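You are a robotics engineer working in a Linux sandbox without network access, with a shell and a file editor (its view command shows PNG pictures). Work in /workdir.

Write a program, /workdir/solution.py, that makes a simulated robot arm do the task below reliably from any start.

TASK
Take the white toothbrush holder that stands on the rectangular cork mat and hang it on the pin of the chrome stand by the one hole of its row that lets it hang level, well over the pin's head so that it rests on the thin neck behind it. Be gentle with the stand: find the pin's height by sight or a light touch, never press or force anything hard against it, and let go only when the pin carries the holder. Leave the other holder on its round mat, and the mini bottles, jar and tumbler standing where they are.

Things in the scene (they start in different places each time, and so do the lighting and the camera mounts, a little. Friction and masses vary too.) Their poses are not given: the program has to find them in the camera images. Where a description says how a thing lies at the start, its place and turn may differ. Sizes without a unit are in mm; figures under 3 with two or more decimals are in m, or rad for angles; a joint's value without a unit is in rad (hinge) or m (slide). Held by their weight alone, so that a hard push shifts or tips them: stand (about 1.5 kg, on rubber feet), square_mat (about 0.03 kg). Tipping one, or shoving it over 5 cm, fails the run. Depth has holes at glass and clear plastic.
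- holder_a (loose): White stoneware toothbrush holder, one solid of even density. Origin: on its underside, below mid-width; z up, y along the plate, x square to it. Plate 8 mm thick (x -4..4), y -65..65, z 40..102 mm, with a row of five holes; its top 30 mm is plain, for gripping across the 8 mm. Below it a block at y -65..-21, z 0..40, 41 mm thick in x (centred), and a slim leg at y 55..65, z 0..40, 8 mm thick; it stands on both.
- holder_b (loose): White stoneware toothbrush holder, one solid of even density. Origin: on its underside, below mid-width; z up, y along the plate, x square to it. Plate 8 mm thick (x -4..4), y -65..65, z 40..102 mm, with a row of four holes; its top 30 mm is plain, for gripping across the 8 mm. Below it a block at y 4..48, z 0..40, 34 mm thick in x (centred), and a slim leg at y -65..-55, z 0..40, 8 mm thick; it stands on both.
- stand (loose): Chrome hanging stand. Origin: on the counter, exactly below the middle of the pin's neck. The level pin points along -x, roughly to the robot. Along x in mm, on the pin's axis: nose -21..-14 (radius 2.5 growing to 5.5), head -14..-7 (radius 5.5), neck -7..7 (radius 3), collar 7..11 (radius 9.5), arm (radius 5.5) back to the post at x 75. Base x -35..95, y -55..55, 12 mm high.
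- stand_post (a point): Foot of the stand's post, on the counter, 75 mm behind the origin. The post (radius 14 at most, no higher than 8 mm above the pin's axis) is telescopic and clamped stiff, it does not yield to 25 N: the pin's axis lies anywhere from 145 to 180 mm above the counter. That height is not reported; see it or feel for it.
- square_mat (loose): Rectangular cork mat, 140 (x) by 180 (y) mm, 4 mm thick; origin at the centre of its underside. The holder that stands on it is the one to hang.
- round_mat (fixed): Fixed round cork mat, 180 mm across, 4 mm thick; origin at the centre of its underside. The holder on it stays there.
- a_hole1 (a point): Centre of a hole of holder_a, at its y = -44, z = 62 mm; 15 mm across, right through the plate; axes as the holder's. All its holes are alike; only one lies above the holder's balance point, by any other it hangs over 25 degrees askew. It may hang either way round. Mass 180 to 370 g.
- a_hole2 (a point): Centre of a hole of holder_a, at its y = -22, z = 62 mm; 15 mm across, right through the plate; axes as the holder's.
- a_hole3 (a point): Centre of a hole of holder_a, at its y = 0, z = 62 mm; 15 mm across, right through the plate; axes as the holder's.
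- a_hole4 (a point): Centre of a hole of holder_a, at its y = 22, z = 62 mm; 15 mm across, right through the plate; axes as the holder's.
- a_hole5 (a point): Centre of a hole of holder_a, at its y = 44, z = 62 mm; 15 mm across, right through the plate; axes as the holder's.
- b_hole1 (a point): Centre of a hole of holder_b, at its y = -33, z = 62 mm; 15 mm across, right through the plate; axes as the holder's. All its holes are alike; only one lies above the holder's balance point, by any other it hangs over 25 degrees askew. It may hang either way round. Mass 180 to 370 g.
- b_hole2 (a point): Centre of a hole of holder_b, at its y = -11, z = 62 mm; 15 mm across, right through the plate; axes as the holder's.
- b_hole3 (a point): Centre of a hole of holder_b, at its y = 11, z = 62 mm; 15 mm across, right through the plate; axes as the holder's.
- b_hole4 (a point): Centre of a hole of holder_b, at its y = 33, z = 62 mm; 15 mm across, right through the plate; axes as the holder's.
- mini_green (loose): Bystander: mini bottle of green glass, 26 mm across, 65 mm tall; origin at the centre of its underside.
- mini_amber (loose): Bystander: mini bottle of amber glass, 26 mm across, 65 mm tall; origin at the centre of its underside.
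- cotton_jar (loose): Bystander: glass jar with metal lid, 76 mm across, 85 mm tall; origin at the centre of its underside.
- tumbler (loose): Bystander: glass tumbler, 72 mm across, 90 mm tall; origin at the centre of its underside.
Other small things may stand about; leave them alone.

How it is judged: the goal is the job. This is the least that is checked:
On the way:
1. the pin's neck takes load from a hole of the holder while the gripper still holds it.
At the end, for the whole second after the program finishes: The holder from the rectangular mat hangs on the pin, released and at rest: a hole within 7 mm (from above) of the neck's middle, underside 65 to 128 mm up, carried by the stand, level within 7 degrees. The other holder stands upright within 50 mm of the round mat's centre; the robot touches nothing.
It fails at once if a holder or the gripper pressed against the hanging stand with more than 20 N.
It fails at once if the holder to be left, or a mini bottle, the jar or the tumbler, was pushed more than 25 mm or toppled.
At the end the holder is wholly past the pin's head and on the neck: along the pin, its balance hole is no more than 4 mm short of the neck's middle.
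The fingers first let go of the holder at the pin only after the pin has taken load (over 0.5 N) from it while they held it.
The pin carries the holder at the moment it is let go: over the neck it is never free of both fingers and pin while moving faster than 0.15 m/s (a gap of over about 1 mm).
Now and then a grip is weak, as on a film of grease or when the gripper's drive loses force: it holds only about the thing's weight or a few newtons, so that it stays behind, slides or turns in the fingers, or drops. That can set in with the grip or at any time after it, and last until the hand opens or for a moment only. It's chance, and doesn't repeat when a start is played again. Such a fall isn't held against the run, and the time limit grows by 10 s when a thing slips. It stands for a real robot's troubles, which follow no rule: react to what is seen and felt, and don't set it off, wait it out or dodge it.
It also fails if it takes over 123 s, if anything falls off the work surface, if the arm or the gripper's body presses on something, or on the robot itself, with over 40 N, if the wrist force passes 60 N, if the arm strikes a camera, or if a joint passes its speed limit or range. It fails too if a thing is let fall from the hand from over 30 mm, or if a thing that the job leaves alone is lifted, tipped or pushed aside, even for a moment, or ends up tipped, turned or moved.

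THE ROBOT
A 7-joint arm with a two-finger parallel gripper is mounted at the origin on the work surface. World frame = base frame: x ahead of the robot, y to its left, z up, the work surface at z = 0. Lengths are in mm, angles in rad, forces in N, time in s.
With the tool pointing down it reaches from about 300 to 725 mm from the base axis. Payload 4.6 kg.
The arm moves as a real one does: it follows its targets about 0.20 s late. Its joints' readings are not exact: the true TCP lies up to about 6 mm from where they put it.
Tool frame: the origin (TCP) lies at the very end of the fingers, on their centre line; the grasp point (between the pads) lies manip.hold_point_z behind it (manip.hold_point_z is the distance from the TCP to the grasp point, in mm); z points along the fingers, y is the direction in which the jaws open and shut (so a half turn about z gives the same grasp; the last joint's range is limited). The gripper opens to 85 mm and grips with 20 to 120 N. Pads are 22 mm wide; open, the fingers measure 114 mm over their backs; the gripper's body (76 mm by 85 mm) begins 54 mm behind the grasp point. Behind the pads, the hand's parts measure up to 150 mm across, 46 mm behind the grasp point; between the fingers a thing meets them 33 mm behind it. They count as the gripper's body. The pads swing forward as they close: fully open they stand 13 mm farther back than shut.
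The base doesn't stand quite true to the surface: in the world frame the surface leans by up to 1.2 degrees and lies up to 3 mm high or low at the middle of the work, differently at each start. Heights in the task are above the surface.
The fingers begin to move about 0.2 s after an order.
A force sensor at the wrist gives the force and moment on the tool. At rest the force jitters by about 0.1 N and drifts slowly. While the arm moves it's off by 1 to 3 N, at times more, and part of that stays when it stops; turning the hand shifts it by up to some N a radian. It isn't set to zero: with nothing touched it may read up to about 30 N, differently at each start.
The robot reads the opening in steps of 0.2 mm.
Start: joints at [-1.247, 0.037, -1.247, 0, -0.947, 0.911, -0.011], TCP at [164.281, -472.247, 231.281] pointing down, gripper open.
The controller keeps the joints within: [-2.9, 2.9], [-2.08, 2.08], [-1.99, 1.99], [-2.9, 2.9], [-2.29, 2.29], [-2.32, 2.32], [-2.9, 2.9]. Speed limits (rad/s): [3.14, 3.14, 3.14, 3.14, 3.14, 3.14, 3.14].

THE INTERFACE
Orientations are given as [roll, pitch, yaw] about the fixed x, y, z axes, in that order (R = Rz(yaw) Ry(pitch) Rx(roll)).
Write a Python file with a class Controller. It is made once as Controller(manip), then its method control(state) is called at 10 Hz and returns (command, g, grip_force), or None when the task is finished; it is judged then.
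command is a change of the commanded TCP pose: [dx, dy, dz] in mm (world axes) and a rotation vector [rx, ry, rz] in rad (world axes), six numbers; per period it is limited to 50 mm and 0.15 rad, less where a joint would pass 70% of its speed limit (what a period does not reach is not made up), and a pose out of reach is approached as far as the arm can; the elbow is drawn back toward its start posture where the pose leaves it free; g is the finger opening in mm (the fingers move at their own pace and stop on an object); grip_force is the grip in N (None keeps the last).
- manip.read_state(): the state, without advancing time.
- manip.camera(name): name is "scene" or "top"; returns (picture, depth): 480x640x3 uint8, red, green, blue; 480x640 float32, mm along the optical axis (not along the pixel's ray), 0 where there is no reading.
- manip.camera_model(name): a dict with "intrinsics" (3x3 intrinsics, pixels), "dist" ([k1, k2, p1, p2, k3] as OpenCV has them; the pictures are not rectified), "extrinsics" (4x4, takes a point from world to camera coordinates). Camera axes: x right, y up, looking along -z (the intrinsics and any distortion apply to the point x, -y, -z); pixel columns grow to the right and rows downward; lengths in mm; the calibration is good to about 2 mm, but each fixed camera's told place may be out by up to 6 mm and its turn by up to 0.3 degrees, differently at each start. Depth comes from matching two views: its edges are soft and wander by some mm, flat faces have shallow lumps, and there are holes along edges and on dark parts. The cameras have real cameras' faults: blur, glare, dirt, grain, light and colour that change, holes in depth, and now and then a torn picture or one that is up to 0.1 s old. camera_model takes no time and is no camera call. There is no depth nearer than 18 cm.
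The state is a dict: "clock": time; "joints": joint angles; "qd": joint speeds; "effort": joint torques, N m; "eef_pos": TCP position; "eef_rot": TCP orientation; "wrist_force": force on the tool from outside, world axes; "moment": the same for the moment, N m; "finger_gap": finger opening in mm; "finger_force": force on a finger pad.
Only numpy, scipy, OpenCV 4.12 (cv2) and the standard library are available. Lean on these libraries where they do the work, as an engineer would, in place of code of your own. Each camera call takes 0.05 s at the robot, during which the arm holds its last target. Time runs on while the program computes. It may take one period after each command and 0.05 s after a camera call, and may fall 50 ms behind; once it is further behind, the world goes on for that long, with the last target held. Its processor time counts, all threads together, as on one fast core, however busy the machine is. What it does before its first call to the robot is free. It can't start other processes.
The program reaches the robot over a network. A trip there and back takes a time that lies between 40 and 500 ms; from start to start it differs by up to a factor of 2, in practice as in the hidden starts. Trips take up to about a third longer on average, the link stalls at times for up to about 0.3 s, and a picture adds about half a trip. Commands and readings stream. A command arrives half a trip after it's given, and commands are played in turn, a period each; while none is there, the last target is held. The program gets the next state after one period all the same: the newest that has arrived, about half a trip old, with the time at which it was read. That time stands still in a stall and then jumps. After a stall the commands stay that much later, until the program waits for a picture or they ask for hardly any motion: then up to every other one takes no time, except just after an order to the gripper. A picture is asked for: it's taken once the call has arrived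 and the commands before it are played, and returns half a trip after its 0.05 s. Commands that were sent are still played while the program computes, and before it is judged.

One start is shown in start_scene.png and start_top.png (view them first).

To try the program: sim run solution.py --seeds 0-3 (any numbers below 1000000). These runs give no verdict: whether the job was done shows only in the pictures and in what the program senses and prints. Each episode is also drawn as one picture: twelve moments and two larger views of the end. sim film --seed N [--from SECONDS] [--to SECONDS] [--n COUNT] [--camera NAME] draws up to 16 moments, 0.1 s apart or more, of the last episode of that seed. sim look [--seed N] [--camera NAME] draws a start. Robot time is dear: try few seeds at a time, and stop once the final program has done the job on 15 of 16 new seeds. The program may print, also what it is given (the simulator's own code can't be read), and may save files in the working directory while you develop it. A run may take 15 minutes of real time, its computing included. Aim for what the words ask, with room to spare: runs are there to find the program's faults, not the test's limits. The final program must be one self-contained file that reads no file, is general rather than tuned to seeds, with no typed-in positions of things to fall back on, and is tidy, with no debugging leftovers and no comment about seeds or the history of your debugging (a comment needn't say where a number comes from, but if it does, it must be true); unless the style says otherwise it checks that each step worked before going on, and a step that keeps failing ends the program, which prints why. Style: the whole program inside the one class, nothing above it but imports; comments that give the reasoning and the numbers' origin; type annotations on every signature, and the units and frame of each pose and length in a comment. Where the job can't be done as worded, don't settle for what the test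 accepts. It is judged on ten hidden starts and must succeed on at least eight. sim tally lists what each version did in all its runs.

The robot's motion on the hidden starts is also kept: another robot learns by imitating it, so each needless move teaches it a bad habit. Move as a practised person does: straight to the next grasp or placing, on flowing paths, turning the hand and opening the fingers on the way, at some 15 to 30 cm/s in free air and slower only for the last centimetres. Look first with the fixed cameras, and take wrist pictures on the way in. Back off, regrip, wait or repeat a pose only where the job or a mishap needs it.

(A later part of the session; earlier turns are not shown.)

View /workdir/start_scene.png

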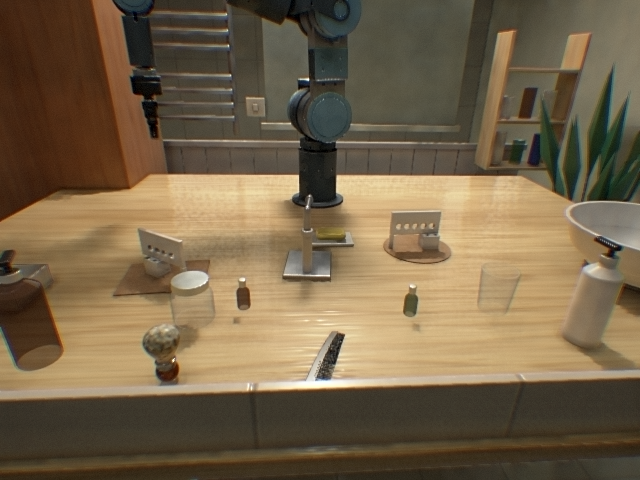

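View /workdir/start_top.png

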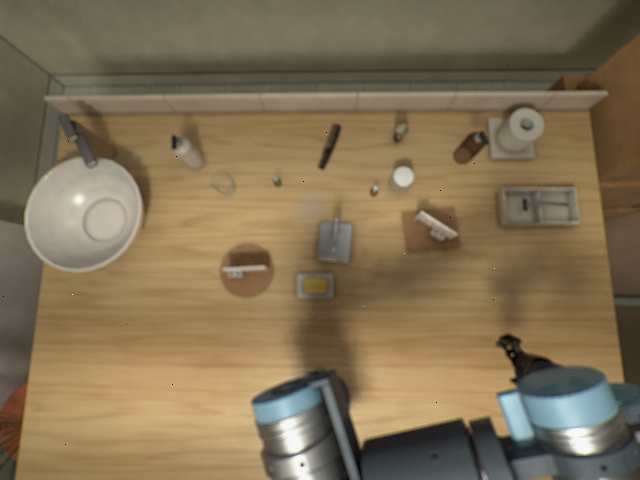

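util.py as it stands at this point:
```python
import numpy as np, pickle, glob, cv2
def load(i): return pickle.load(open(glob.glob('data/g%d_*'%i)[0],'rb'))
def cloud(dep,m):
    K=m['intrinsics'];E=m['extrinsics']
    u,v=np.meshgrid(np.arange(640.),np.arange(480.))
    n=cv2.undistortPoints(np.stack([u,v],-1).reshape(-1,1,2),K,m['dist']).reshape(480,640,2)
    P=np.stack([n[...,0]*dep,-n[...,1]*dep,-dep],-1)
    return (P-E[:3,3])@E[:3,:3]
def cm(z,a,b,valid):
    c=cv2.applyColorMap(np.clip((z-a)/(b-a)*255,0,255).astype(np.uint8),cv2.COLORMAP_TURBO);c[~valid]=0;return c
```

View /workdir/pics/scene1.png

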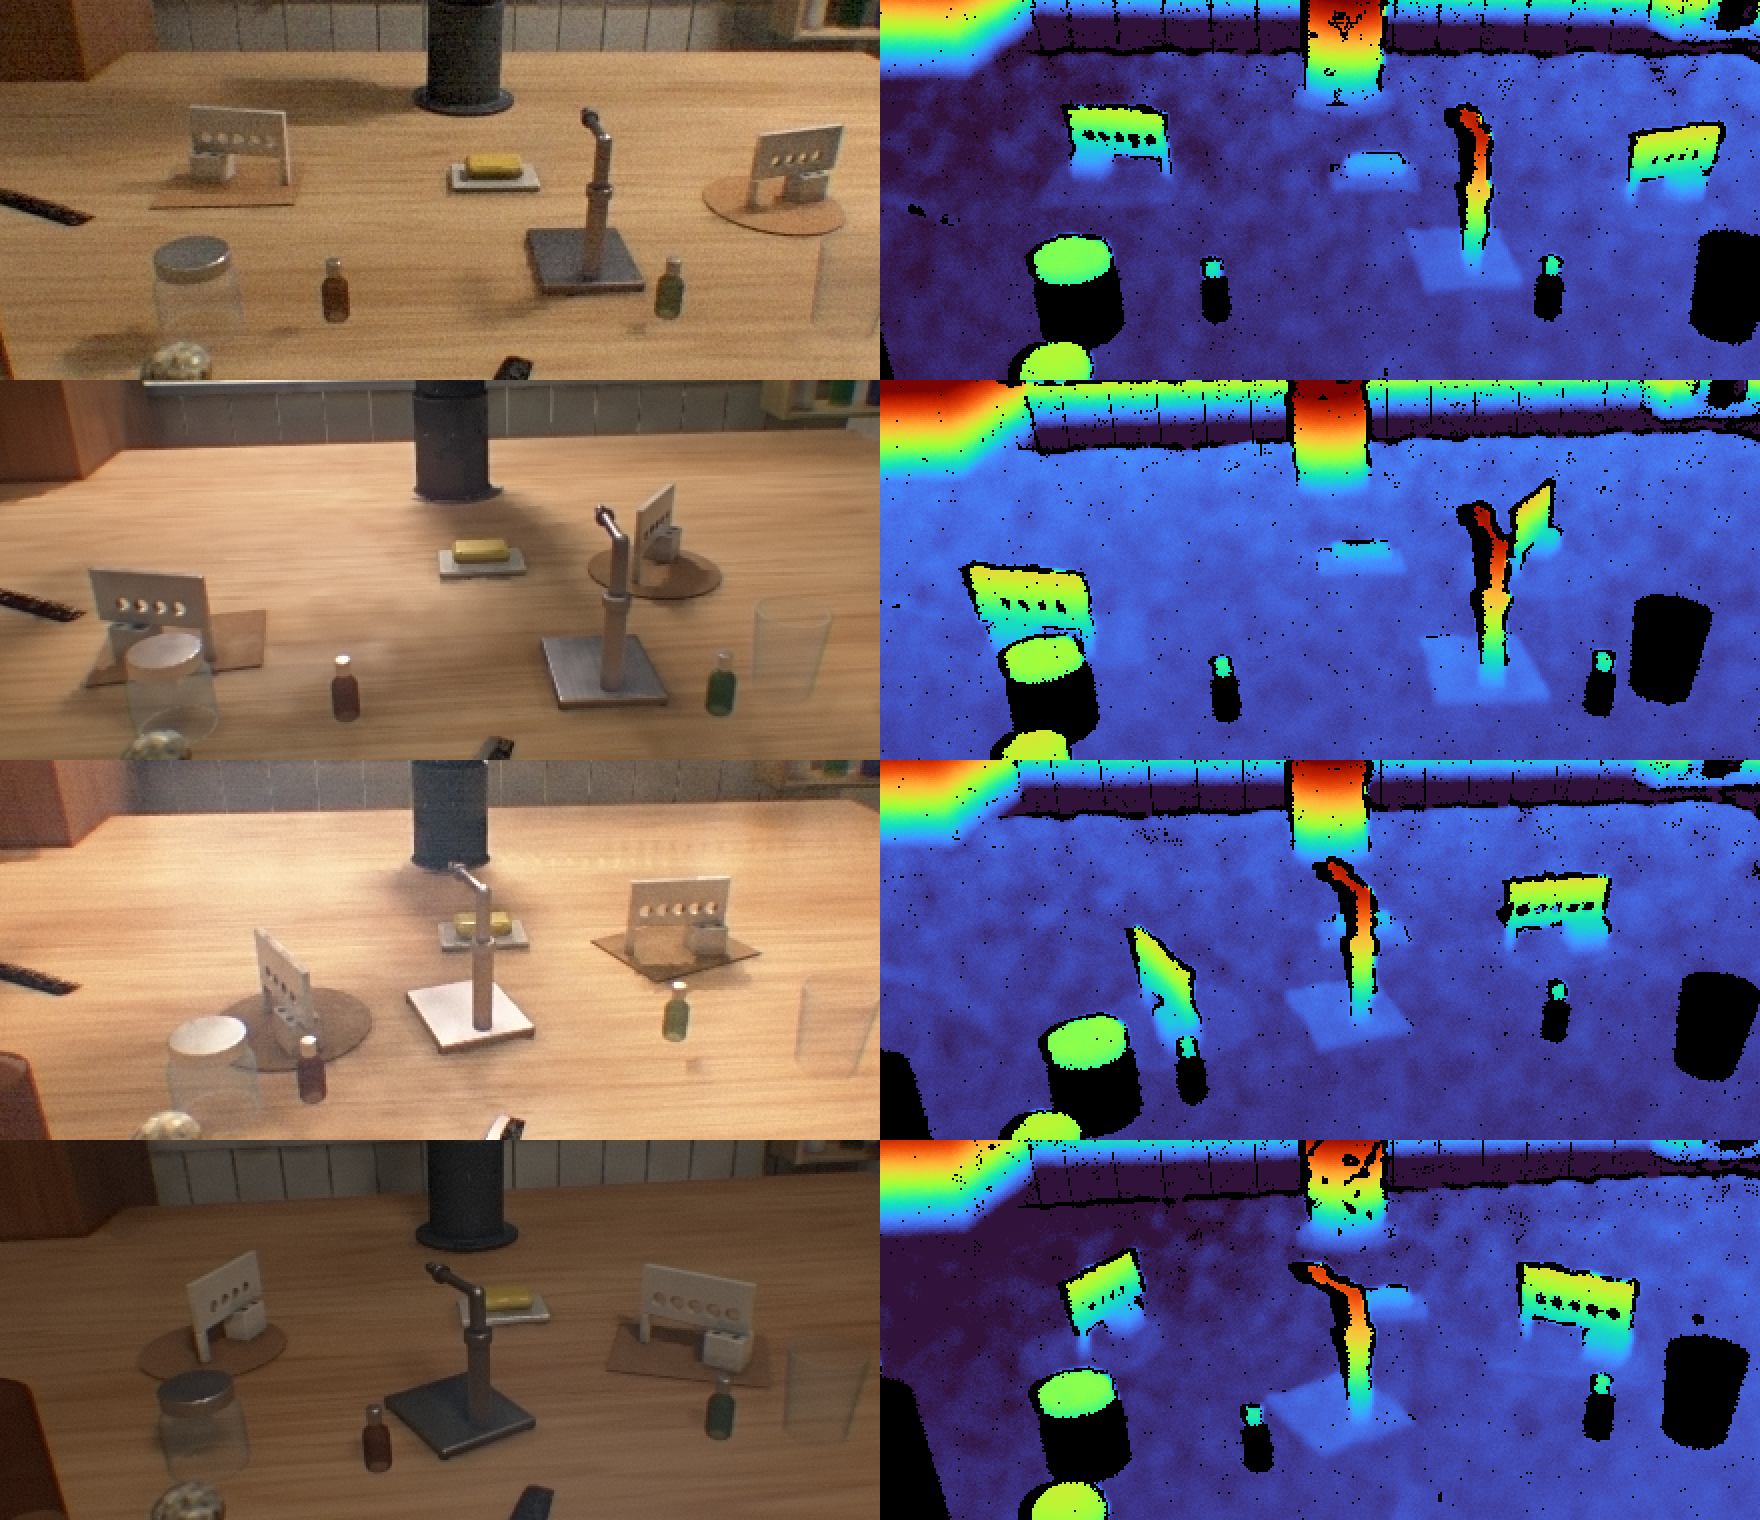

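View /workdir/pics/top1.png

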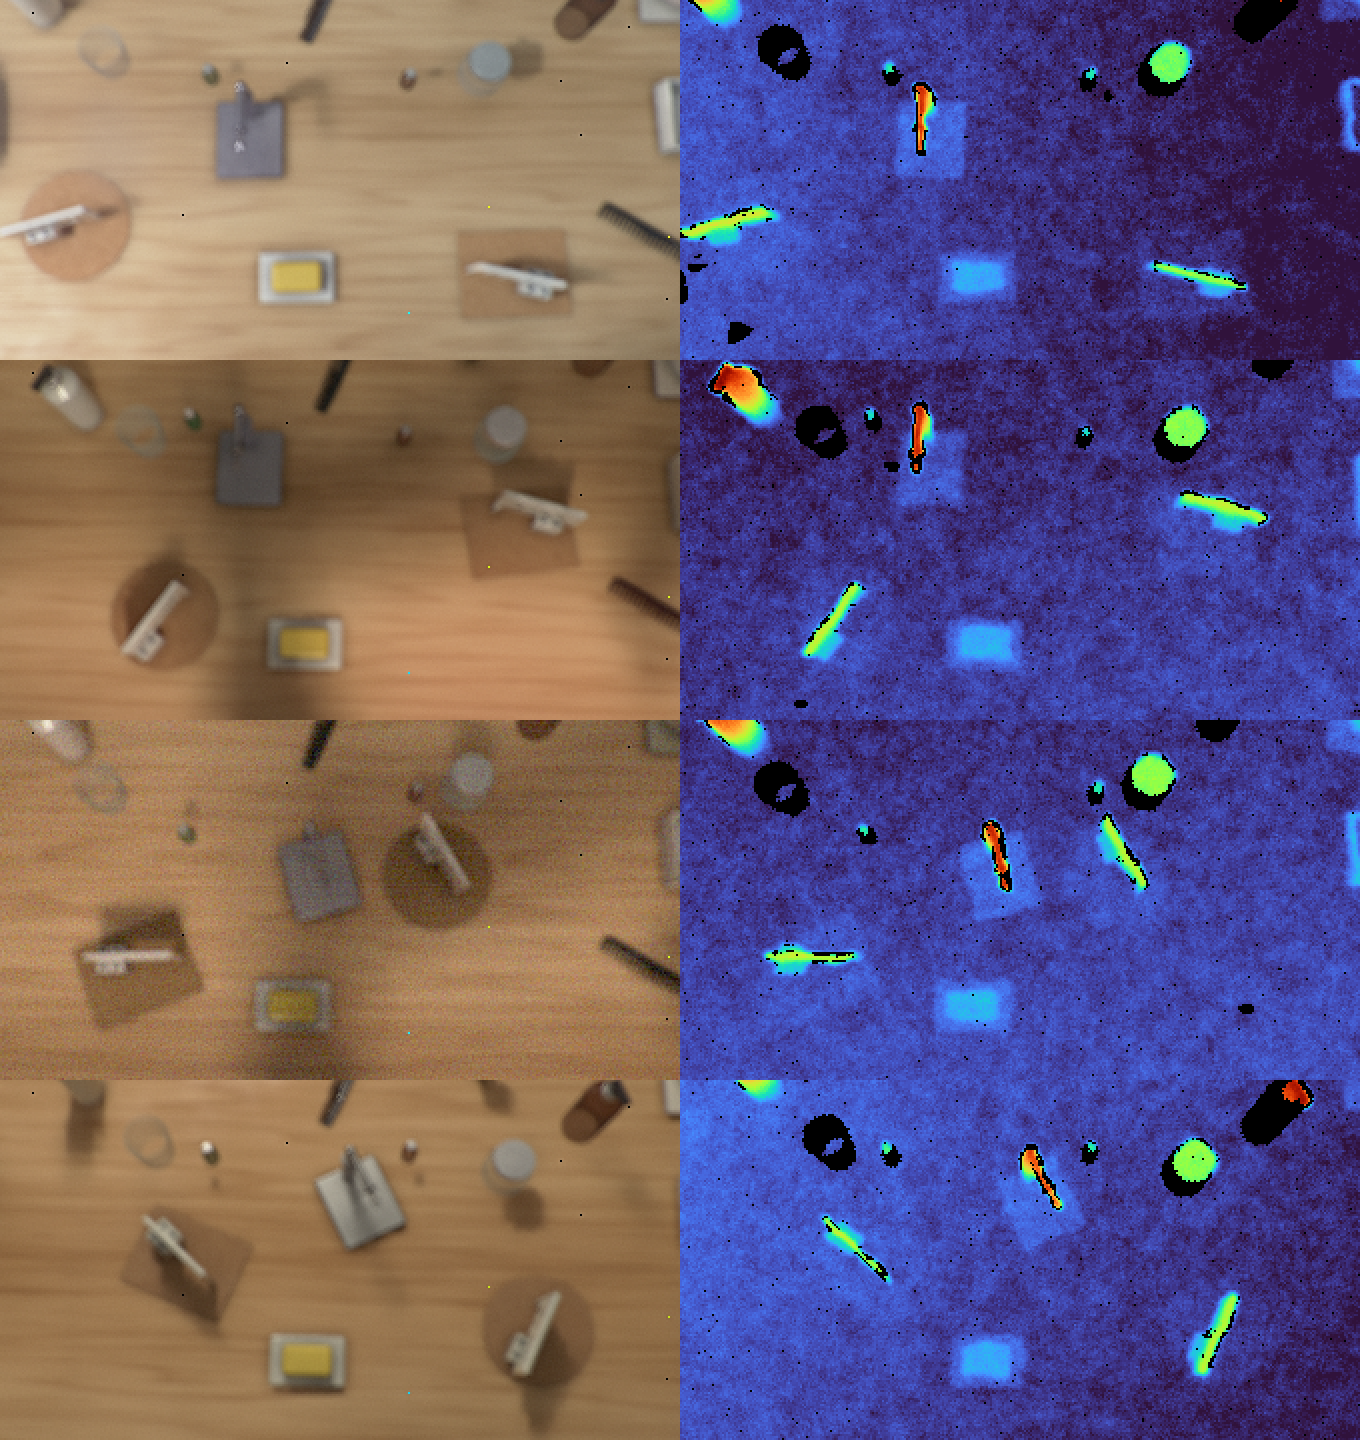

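```bash
cd /workdir; cat > v2.py <<'E'
from util import *
rows=[]
for i in range(8):
    d=load(i)
    out=[]
    for name in('scene','top'):
        res=[]
        for k in range(4):
            im,dep=d[name][k];P=cloud(dep,d[name+'_m'])
            m=(dep>0)&(P[...,0]>250)&(P[...,0]<800)&(abs(P[...,1])<450)&(abs(P[...,2])<25)
            for it in range(4):
                A=np.c_[P[m][:,0]-520,P[m][:,1],np.ones(m.sum())];c=np.linalg.lstsq(A,P[m][:,2],rcond=None)[0]
                h=P[...,2]-(c[0]*(P[...,0]-520)+c[1]*P[...,1]+c[2]); m&=abs(h)<2.5*h[m].std()
            res.append((h,m))
            if k<2: print(i,name,np.round([np.degrees(c[0]),np.degrees(c[1]),c[2],h[m].std()],2),end=' | ')
        mm=res[0][1]&res[1][1]; print('corr %.2f'%np.corrcoef(res[0][0][mm],res[1][0][mm])[0,1])
        if i<3: out+= [cm(res[k][0],-8,8,dep>0) for k in (0,1)][:2 if name=='scene' else 1]
    if i<3: rows.append(np.hstack(out))
cv2.imwrite('pics/a.png',np.vstack(rows))
t=[]
for i,(u,v) in enumerate([(335,245),(362,260),(366,255),(375,258),(388,245),(392,255),(328,240),(322,255)]):
    d=load(i);im=np.mean([x[0] for x in d['scene'][:1]],0)[v-55:v+60,u-37:u+38,::-1]
    im=np.clip(im*130/im.mean(),0,255).astype(np.uint8)
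    t.append(cv2.resize(im,None,fx=6,fy=6,interpolation=cv2.INTER_CUBIC))
cv2.imwrite('pics/b.png',np.vstack([np.hstack(t[:4]),np.hstack(t[4:])]))
E
python3 v2.py
```

View /workdir/pics/a.png

View /workdir/pics/b.png

```text
0 scene [-0.41  0.87 11.31  1.66] | 0 scene [-0.39  0.87 11.26  1.63] | corr 0.50
0 top [-0.13  0.74  4.85  3.26] | 0 top [-0.1   0.76  4.83  3.26] | corr 0.23
1 scene [-0.97  0.08 -2.12  1.56] | 1 scene [-1.05  0.09 -1.95  1.59] | corr 0.50
1 top [-1.08  0.2  -3.35  3.36] | 1 top [-1.09  0.16 -3.31  3.32] | corr 0.22
2 scene [ 1.15  0.23 -5.72  1.74] | 2 scene [ 1.11  0.29 -5.61  1.76] | corr 0.55
2 top [1.09 0.15 0.33 3.31] | 2 top [1.08 0.16 0.35 3.3 ] | corr 0.21
3 scene [ 0.19  1.1  -2.55  1.74] | 3 scene [ 0.2   1.1  -2.61  1.74] | corr 0.51
3 top [0.3  0.81 3.98 3.27] | 3 top [0.33 0.83 3.97 3.25] | corr 0.20
4 scene [-0.28  0.86  1.48  1.67] | 4 scene [-0.31  0.85  1.57  1.65] | corr 0.51
4 top [-0.15  1.04  0.02  3.33] | 4 top [-0.15  1.03 -0.04  3.29] | corr 0.23
5 scene [-0.84 -0.08  8.53  1.67] | 5 scene [-0.88 -0.1   8.72  1.64] | corr 0.51
5 top [-0.84 -0.2  -0.34  3.41] | 5 top [-0.73 -0.21 -0.28  3.33] | corr 0.22
6 scene [-0.74  0.22  3.07  1.69] | 6 scene [-0.73  0.23  3.12  1.65] | corr 0.51
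6 top [-0.83 -0.08  3.07  3.31] | 6 top [-0.84 -0.03  3.    3.32] | corr 0.24
7 scene [0.29 1.   2.52 1.53] | 7 scene [0.29 0.99 2.67 1.57] | corr 0.49
7 top [0.67 0.82 4.05 3.3 ] | 7 top [0.68 0.84 4.15 3.25] | corr 0.22
```

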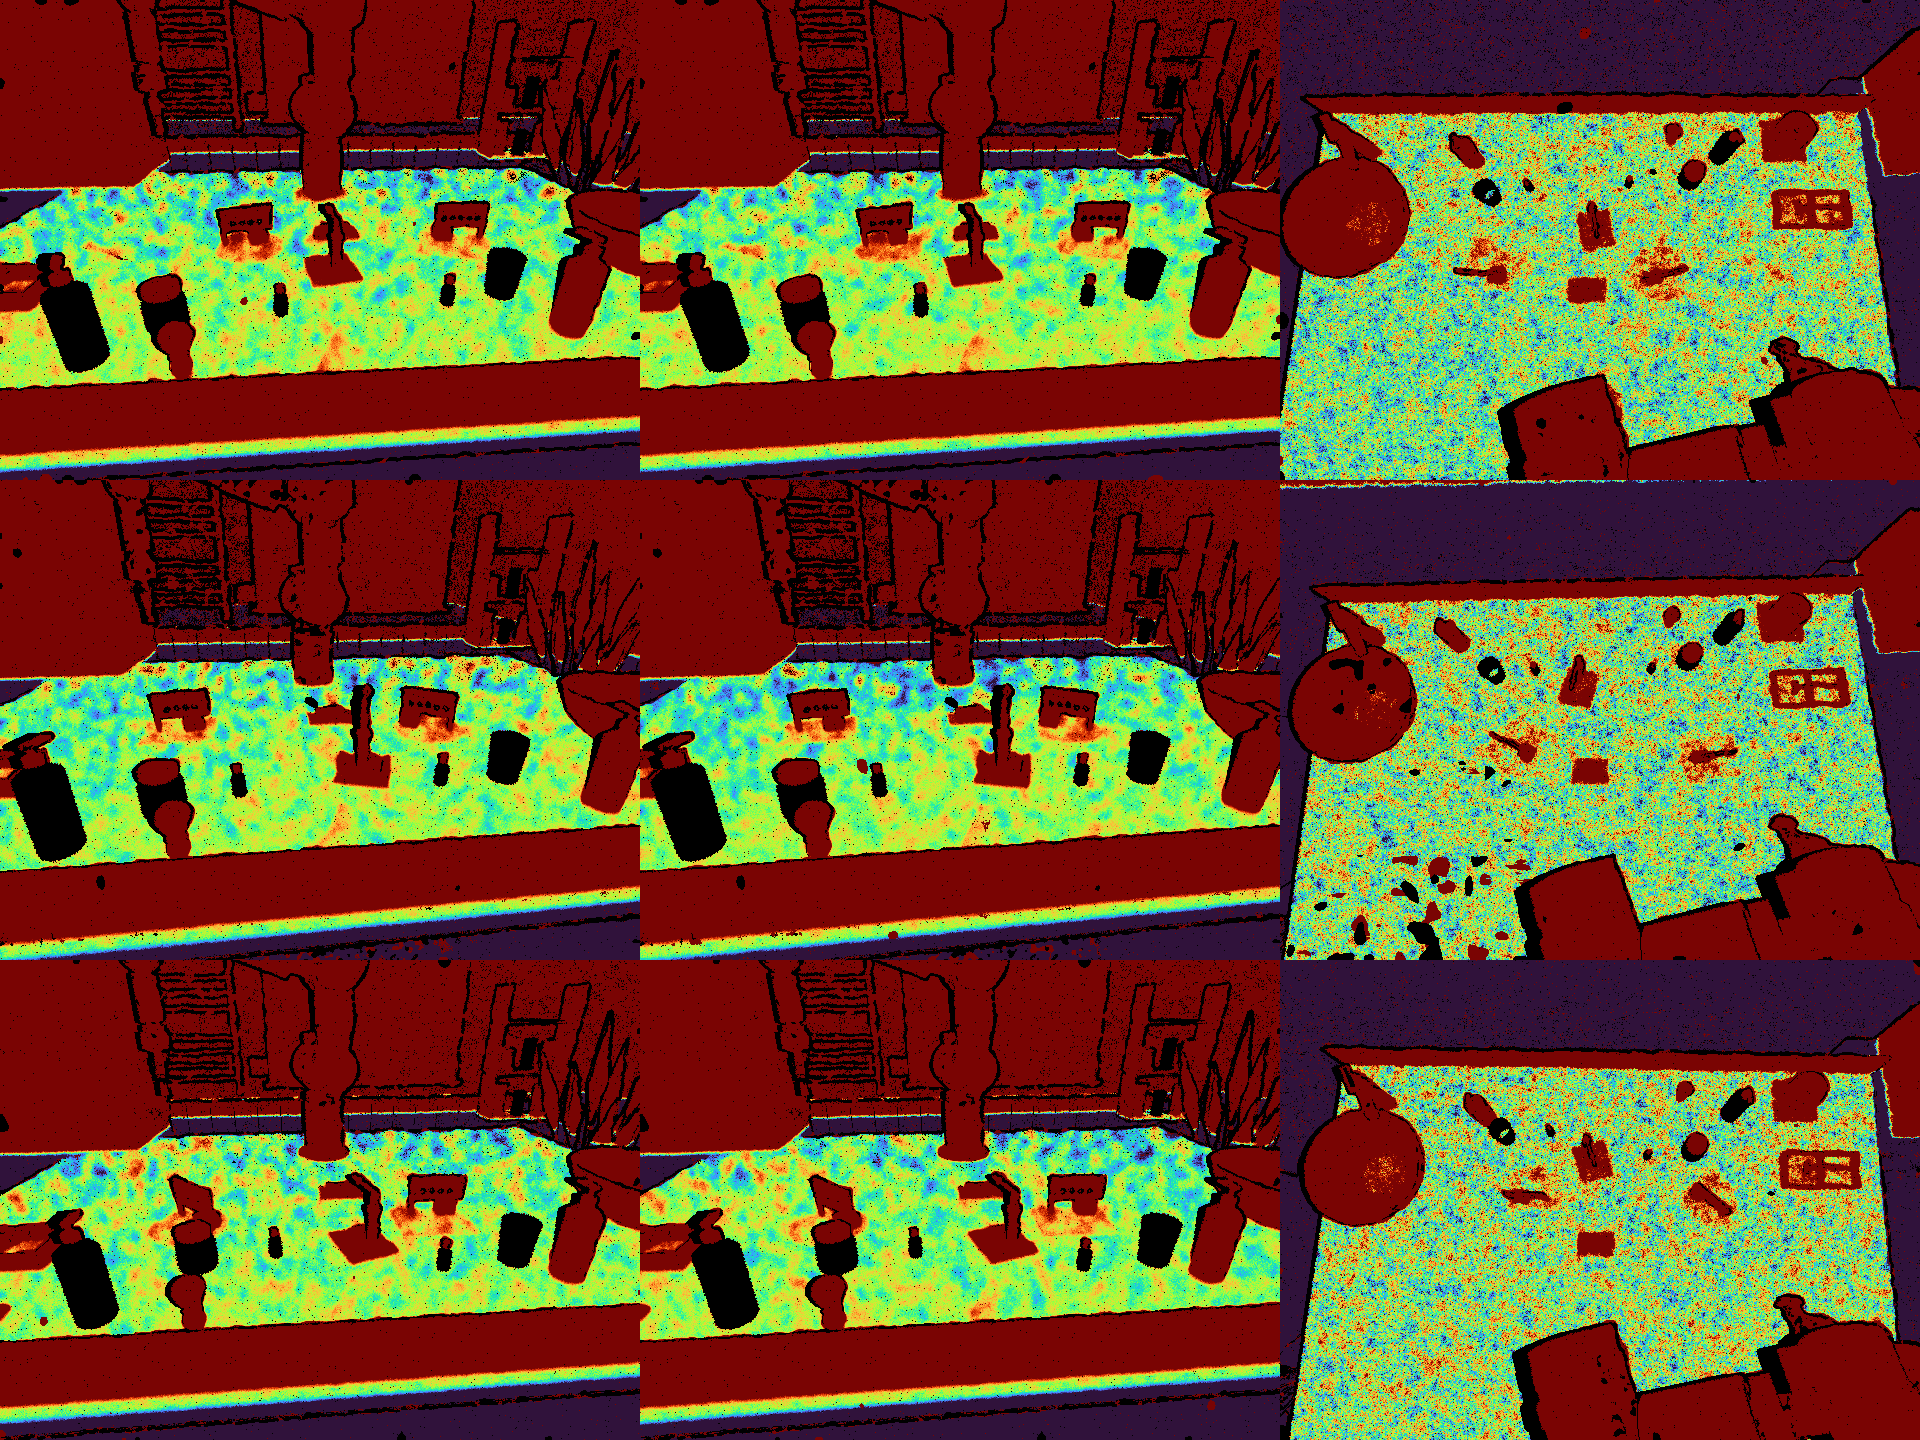

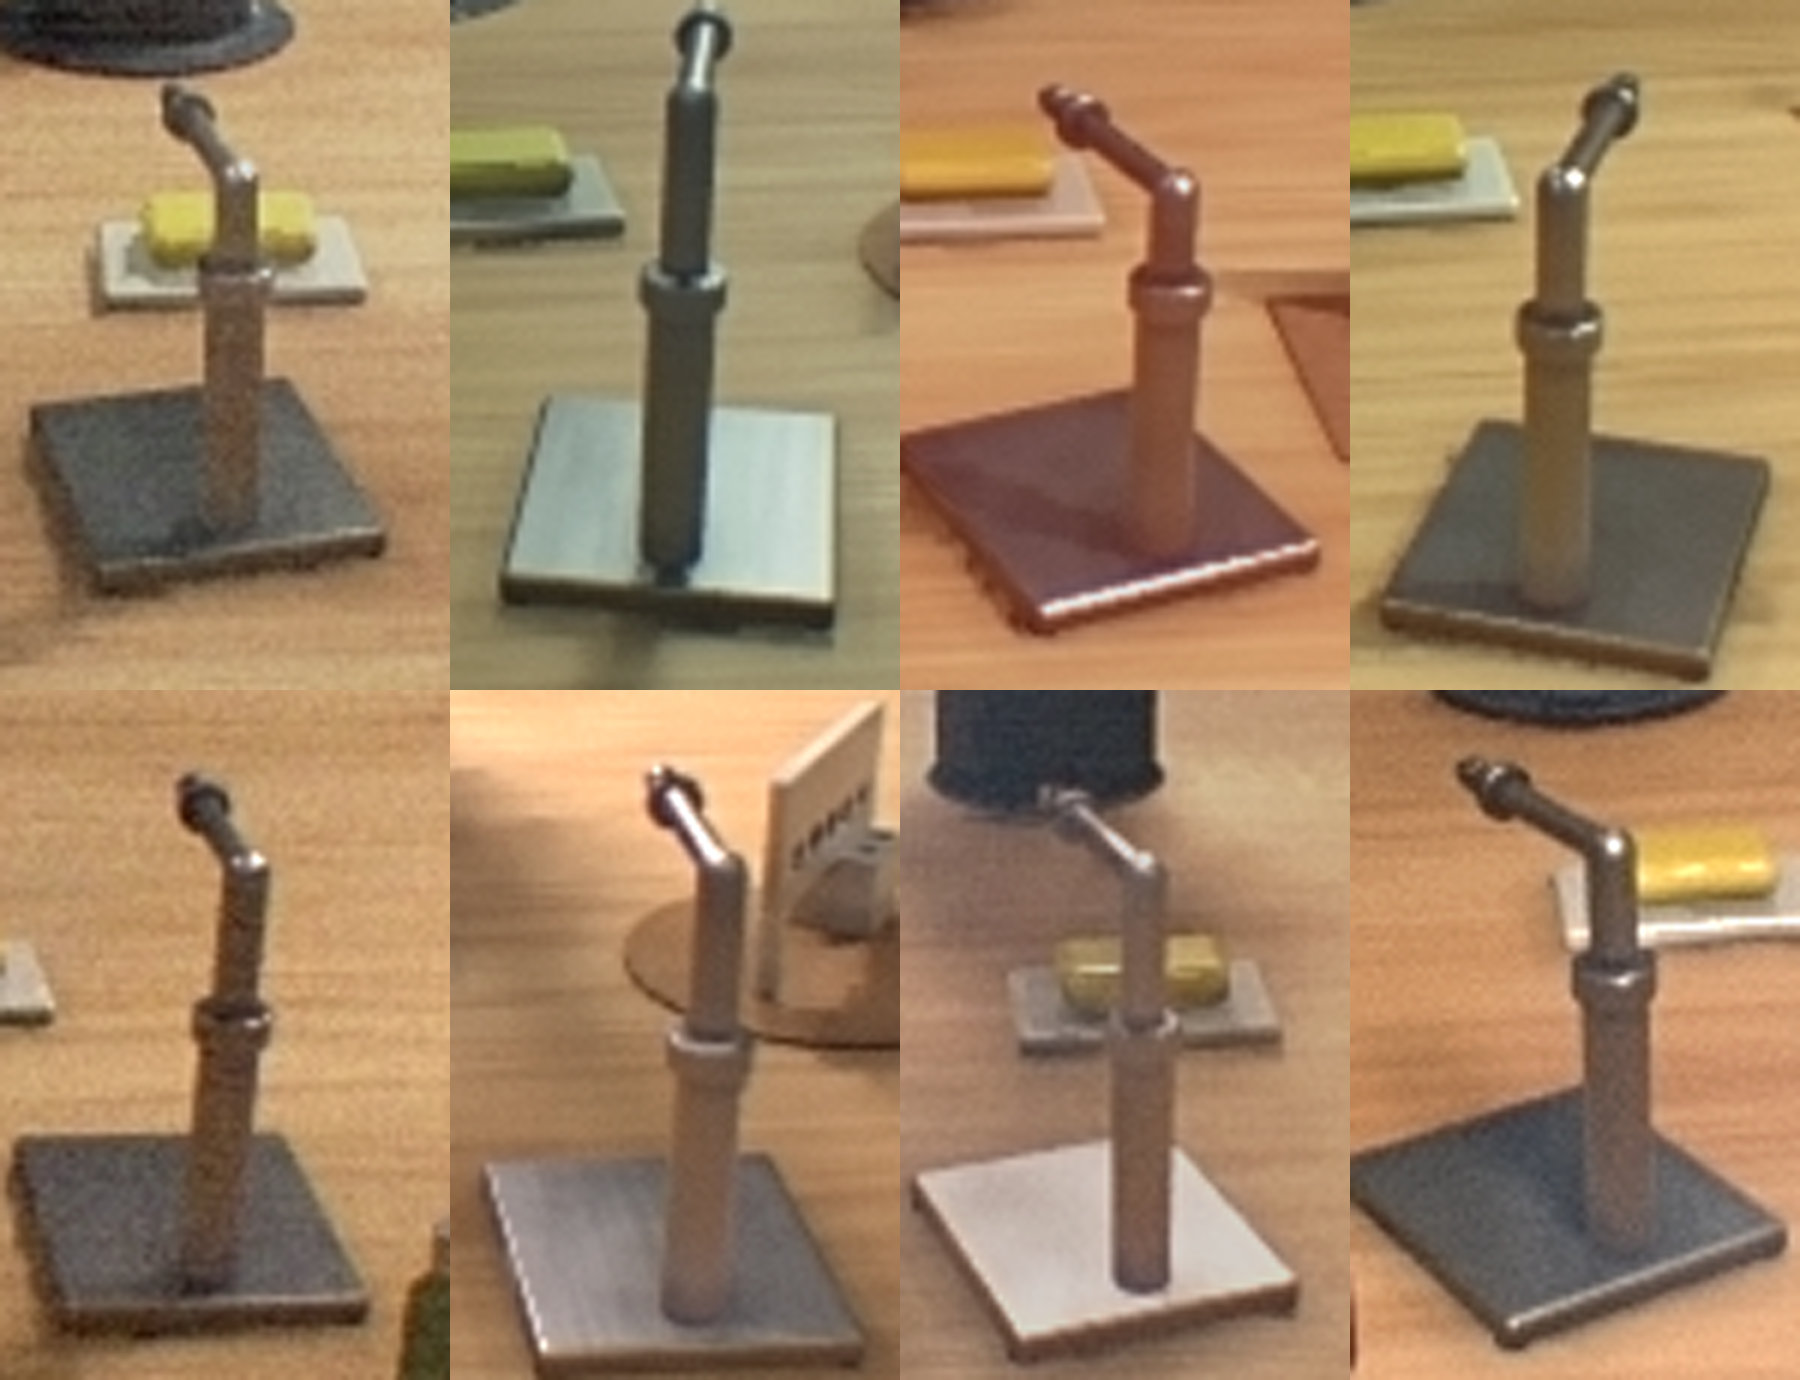

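```bash
cd /workdir; cat > v3.py <<'E'
from util import *
t=[]
for i,(u,v) in enumerate([(462,228),(180,232),(436,235),(457,207),(209,222),(165,265),(430,230),(440,237)]):
    d=load(i);im=d['scene'][0][0][v-35:v+35,u-45:u+45,::-1].astype(float)
    ch=np.log((im[...,0]+5)/(im[...,2]+5)); ch=np.clip((ch-np.median(ch))*300+100,0,255)
    im=np.clip(im*130/im.mean(),0,255).astype(np.uint8)
    t.append(cv2.resize(np.vstack([im,np.dstack([ch]*3).astype(np.uint8)]),None,fx=5,fy=5,interpolation=cv2.INTER_CUBIC))
cv2.imwrite('pics/b.png',np.vstack([np.hstack(t[:4]),np.hstack(t[4:])]))
E
python3 v3.py; python3 -c "import scipy,numpy,sys;print(scipy.__version__,numpy.__version__,sys.version)"
```

View /workdir/pics/b.png

```text
1.16.1 2.3.5 3.13.15 (main, Aug  5 2026, 12:25:43) [GCC 15.3.0]
```

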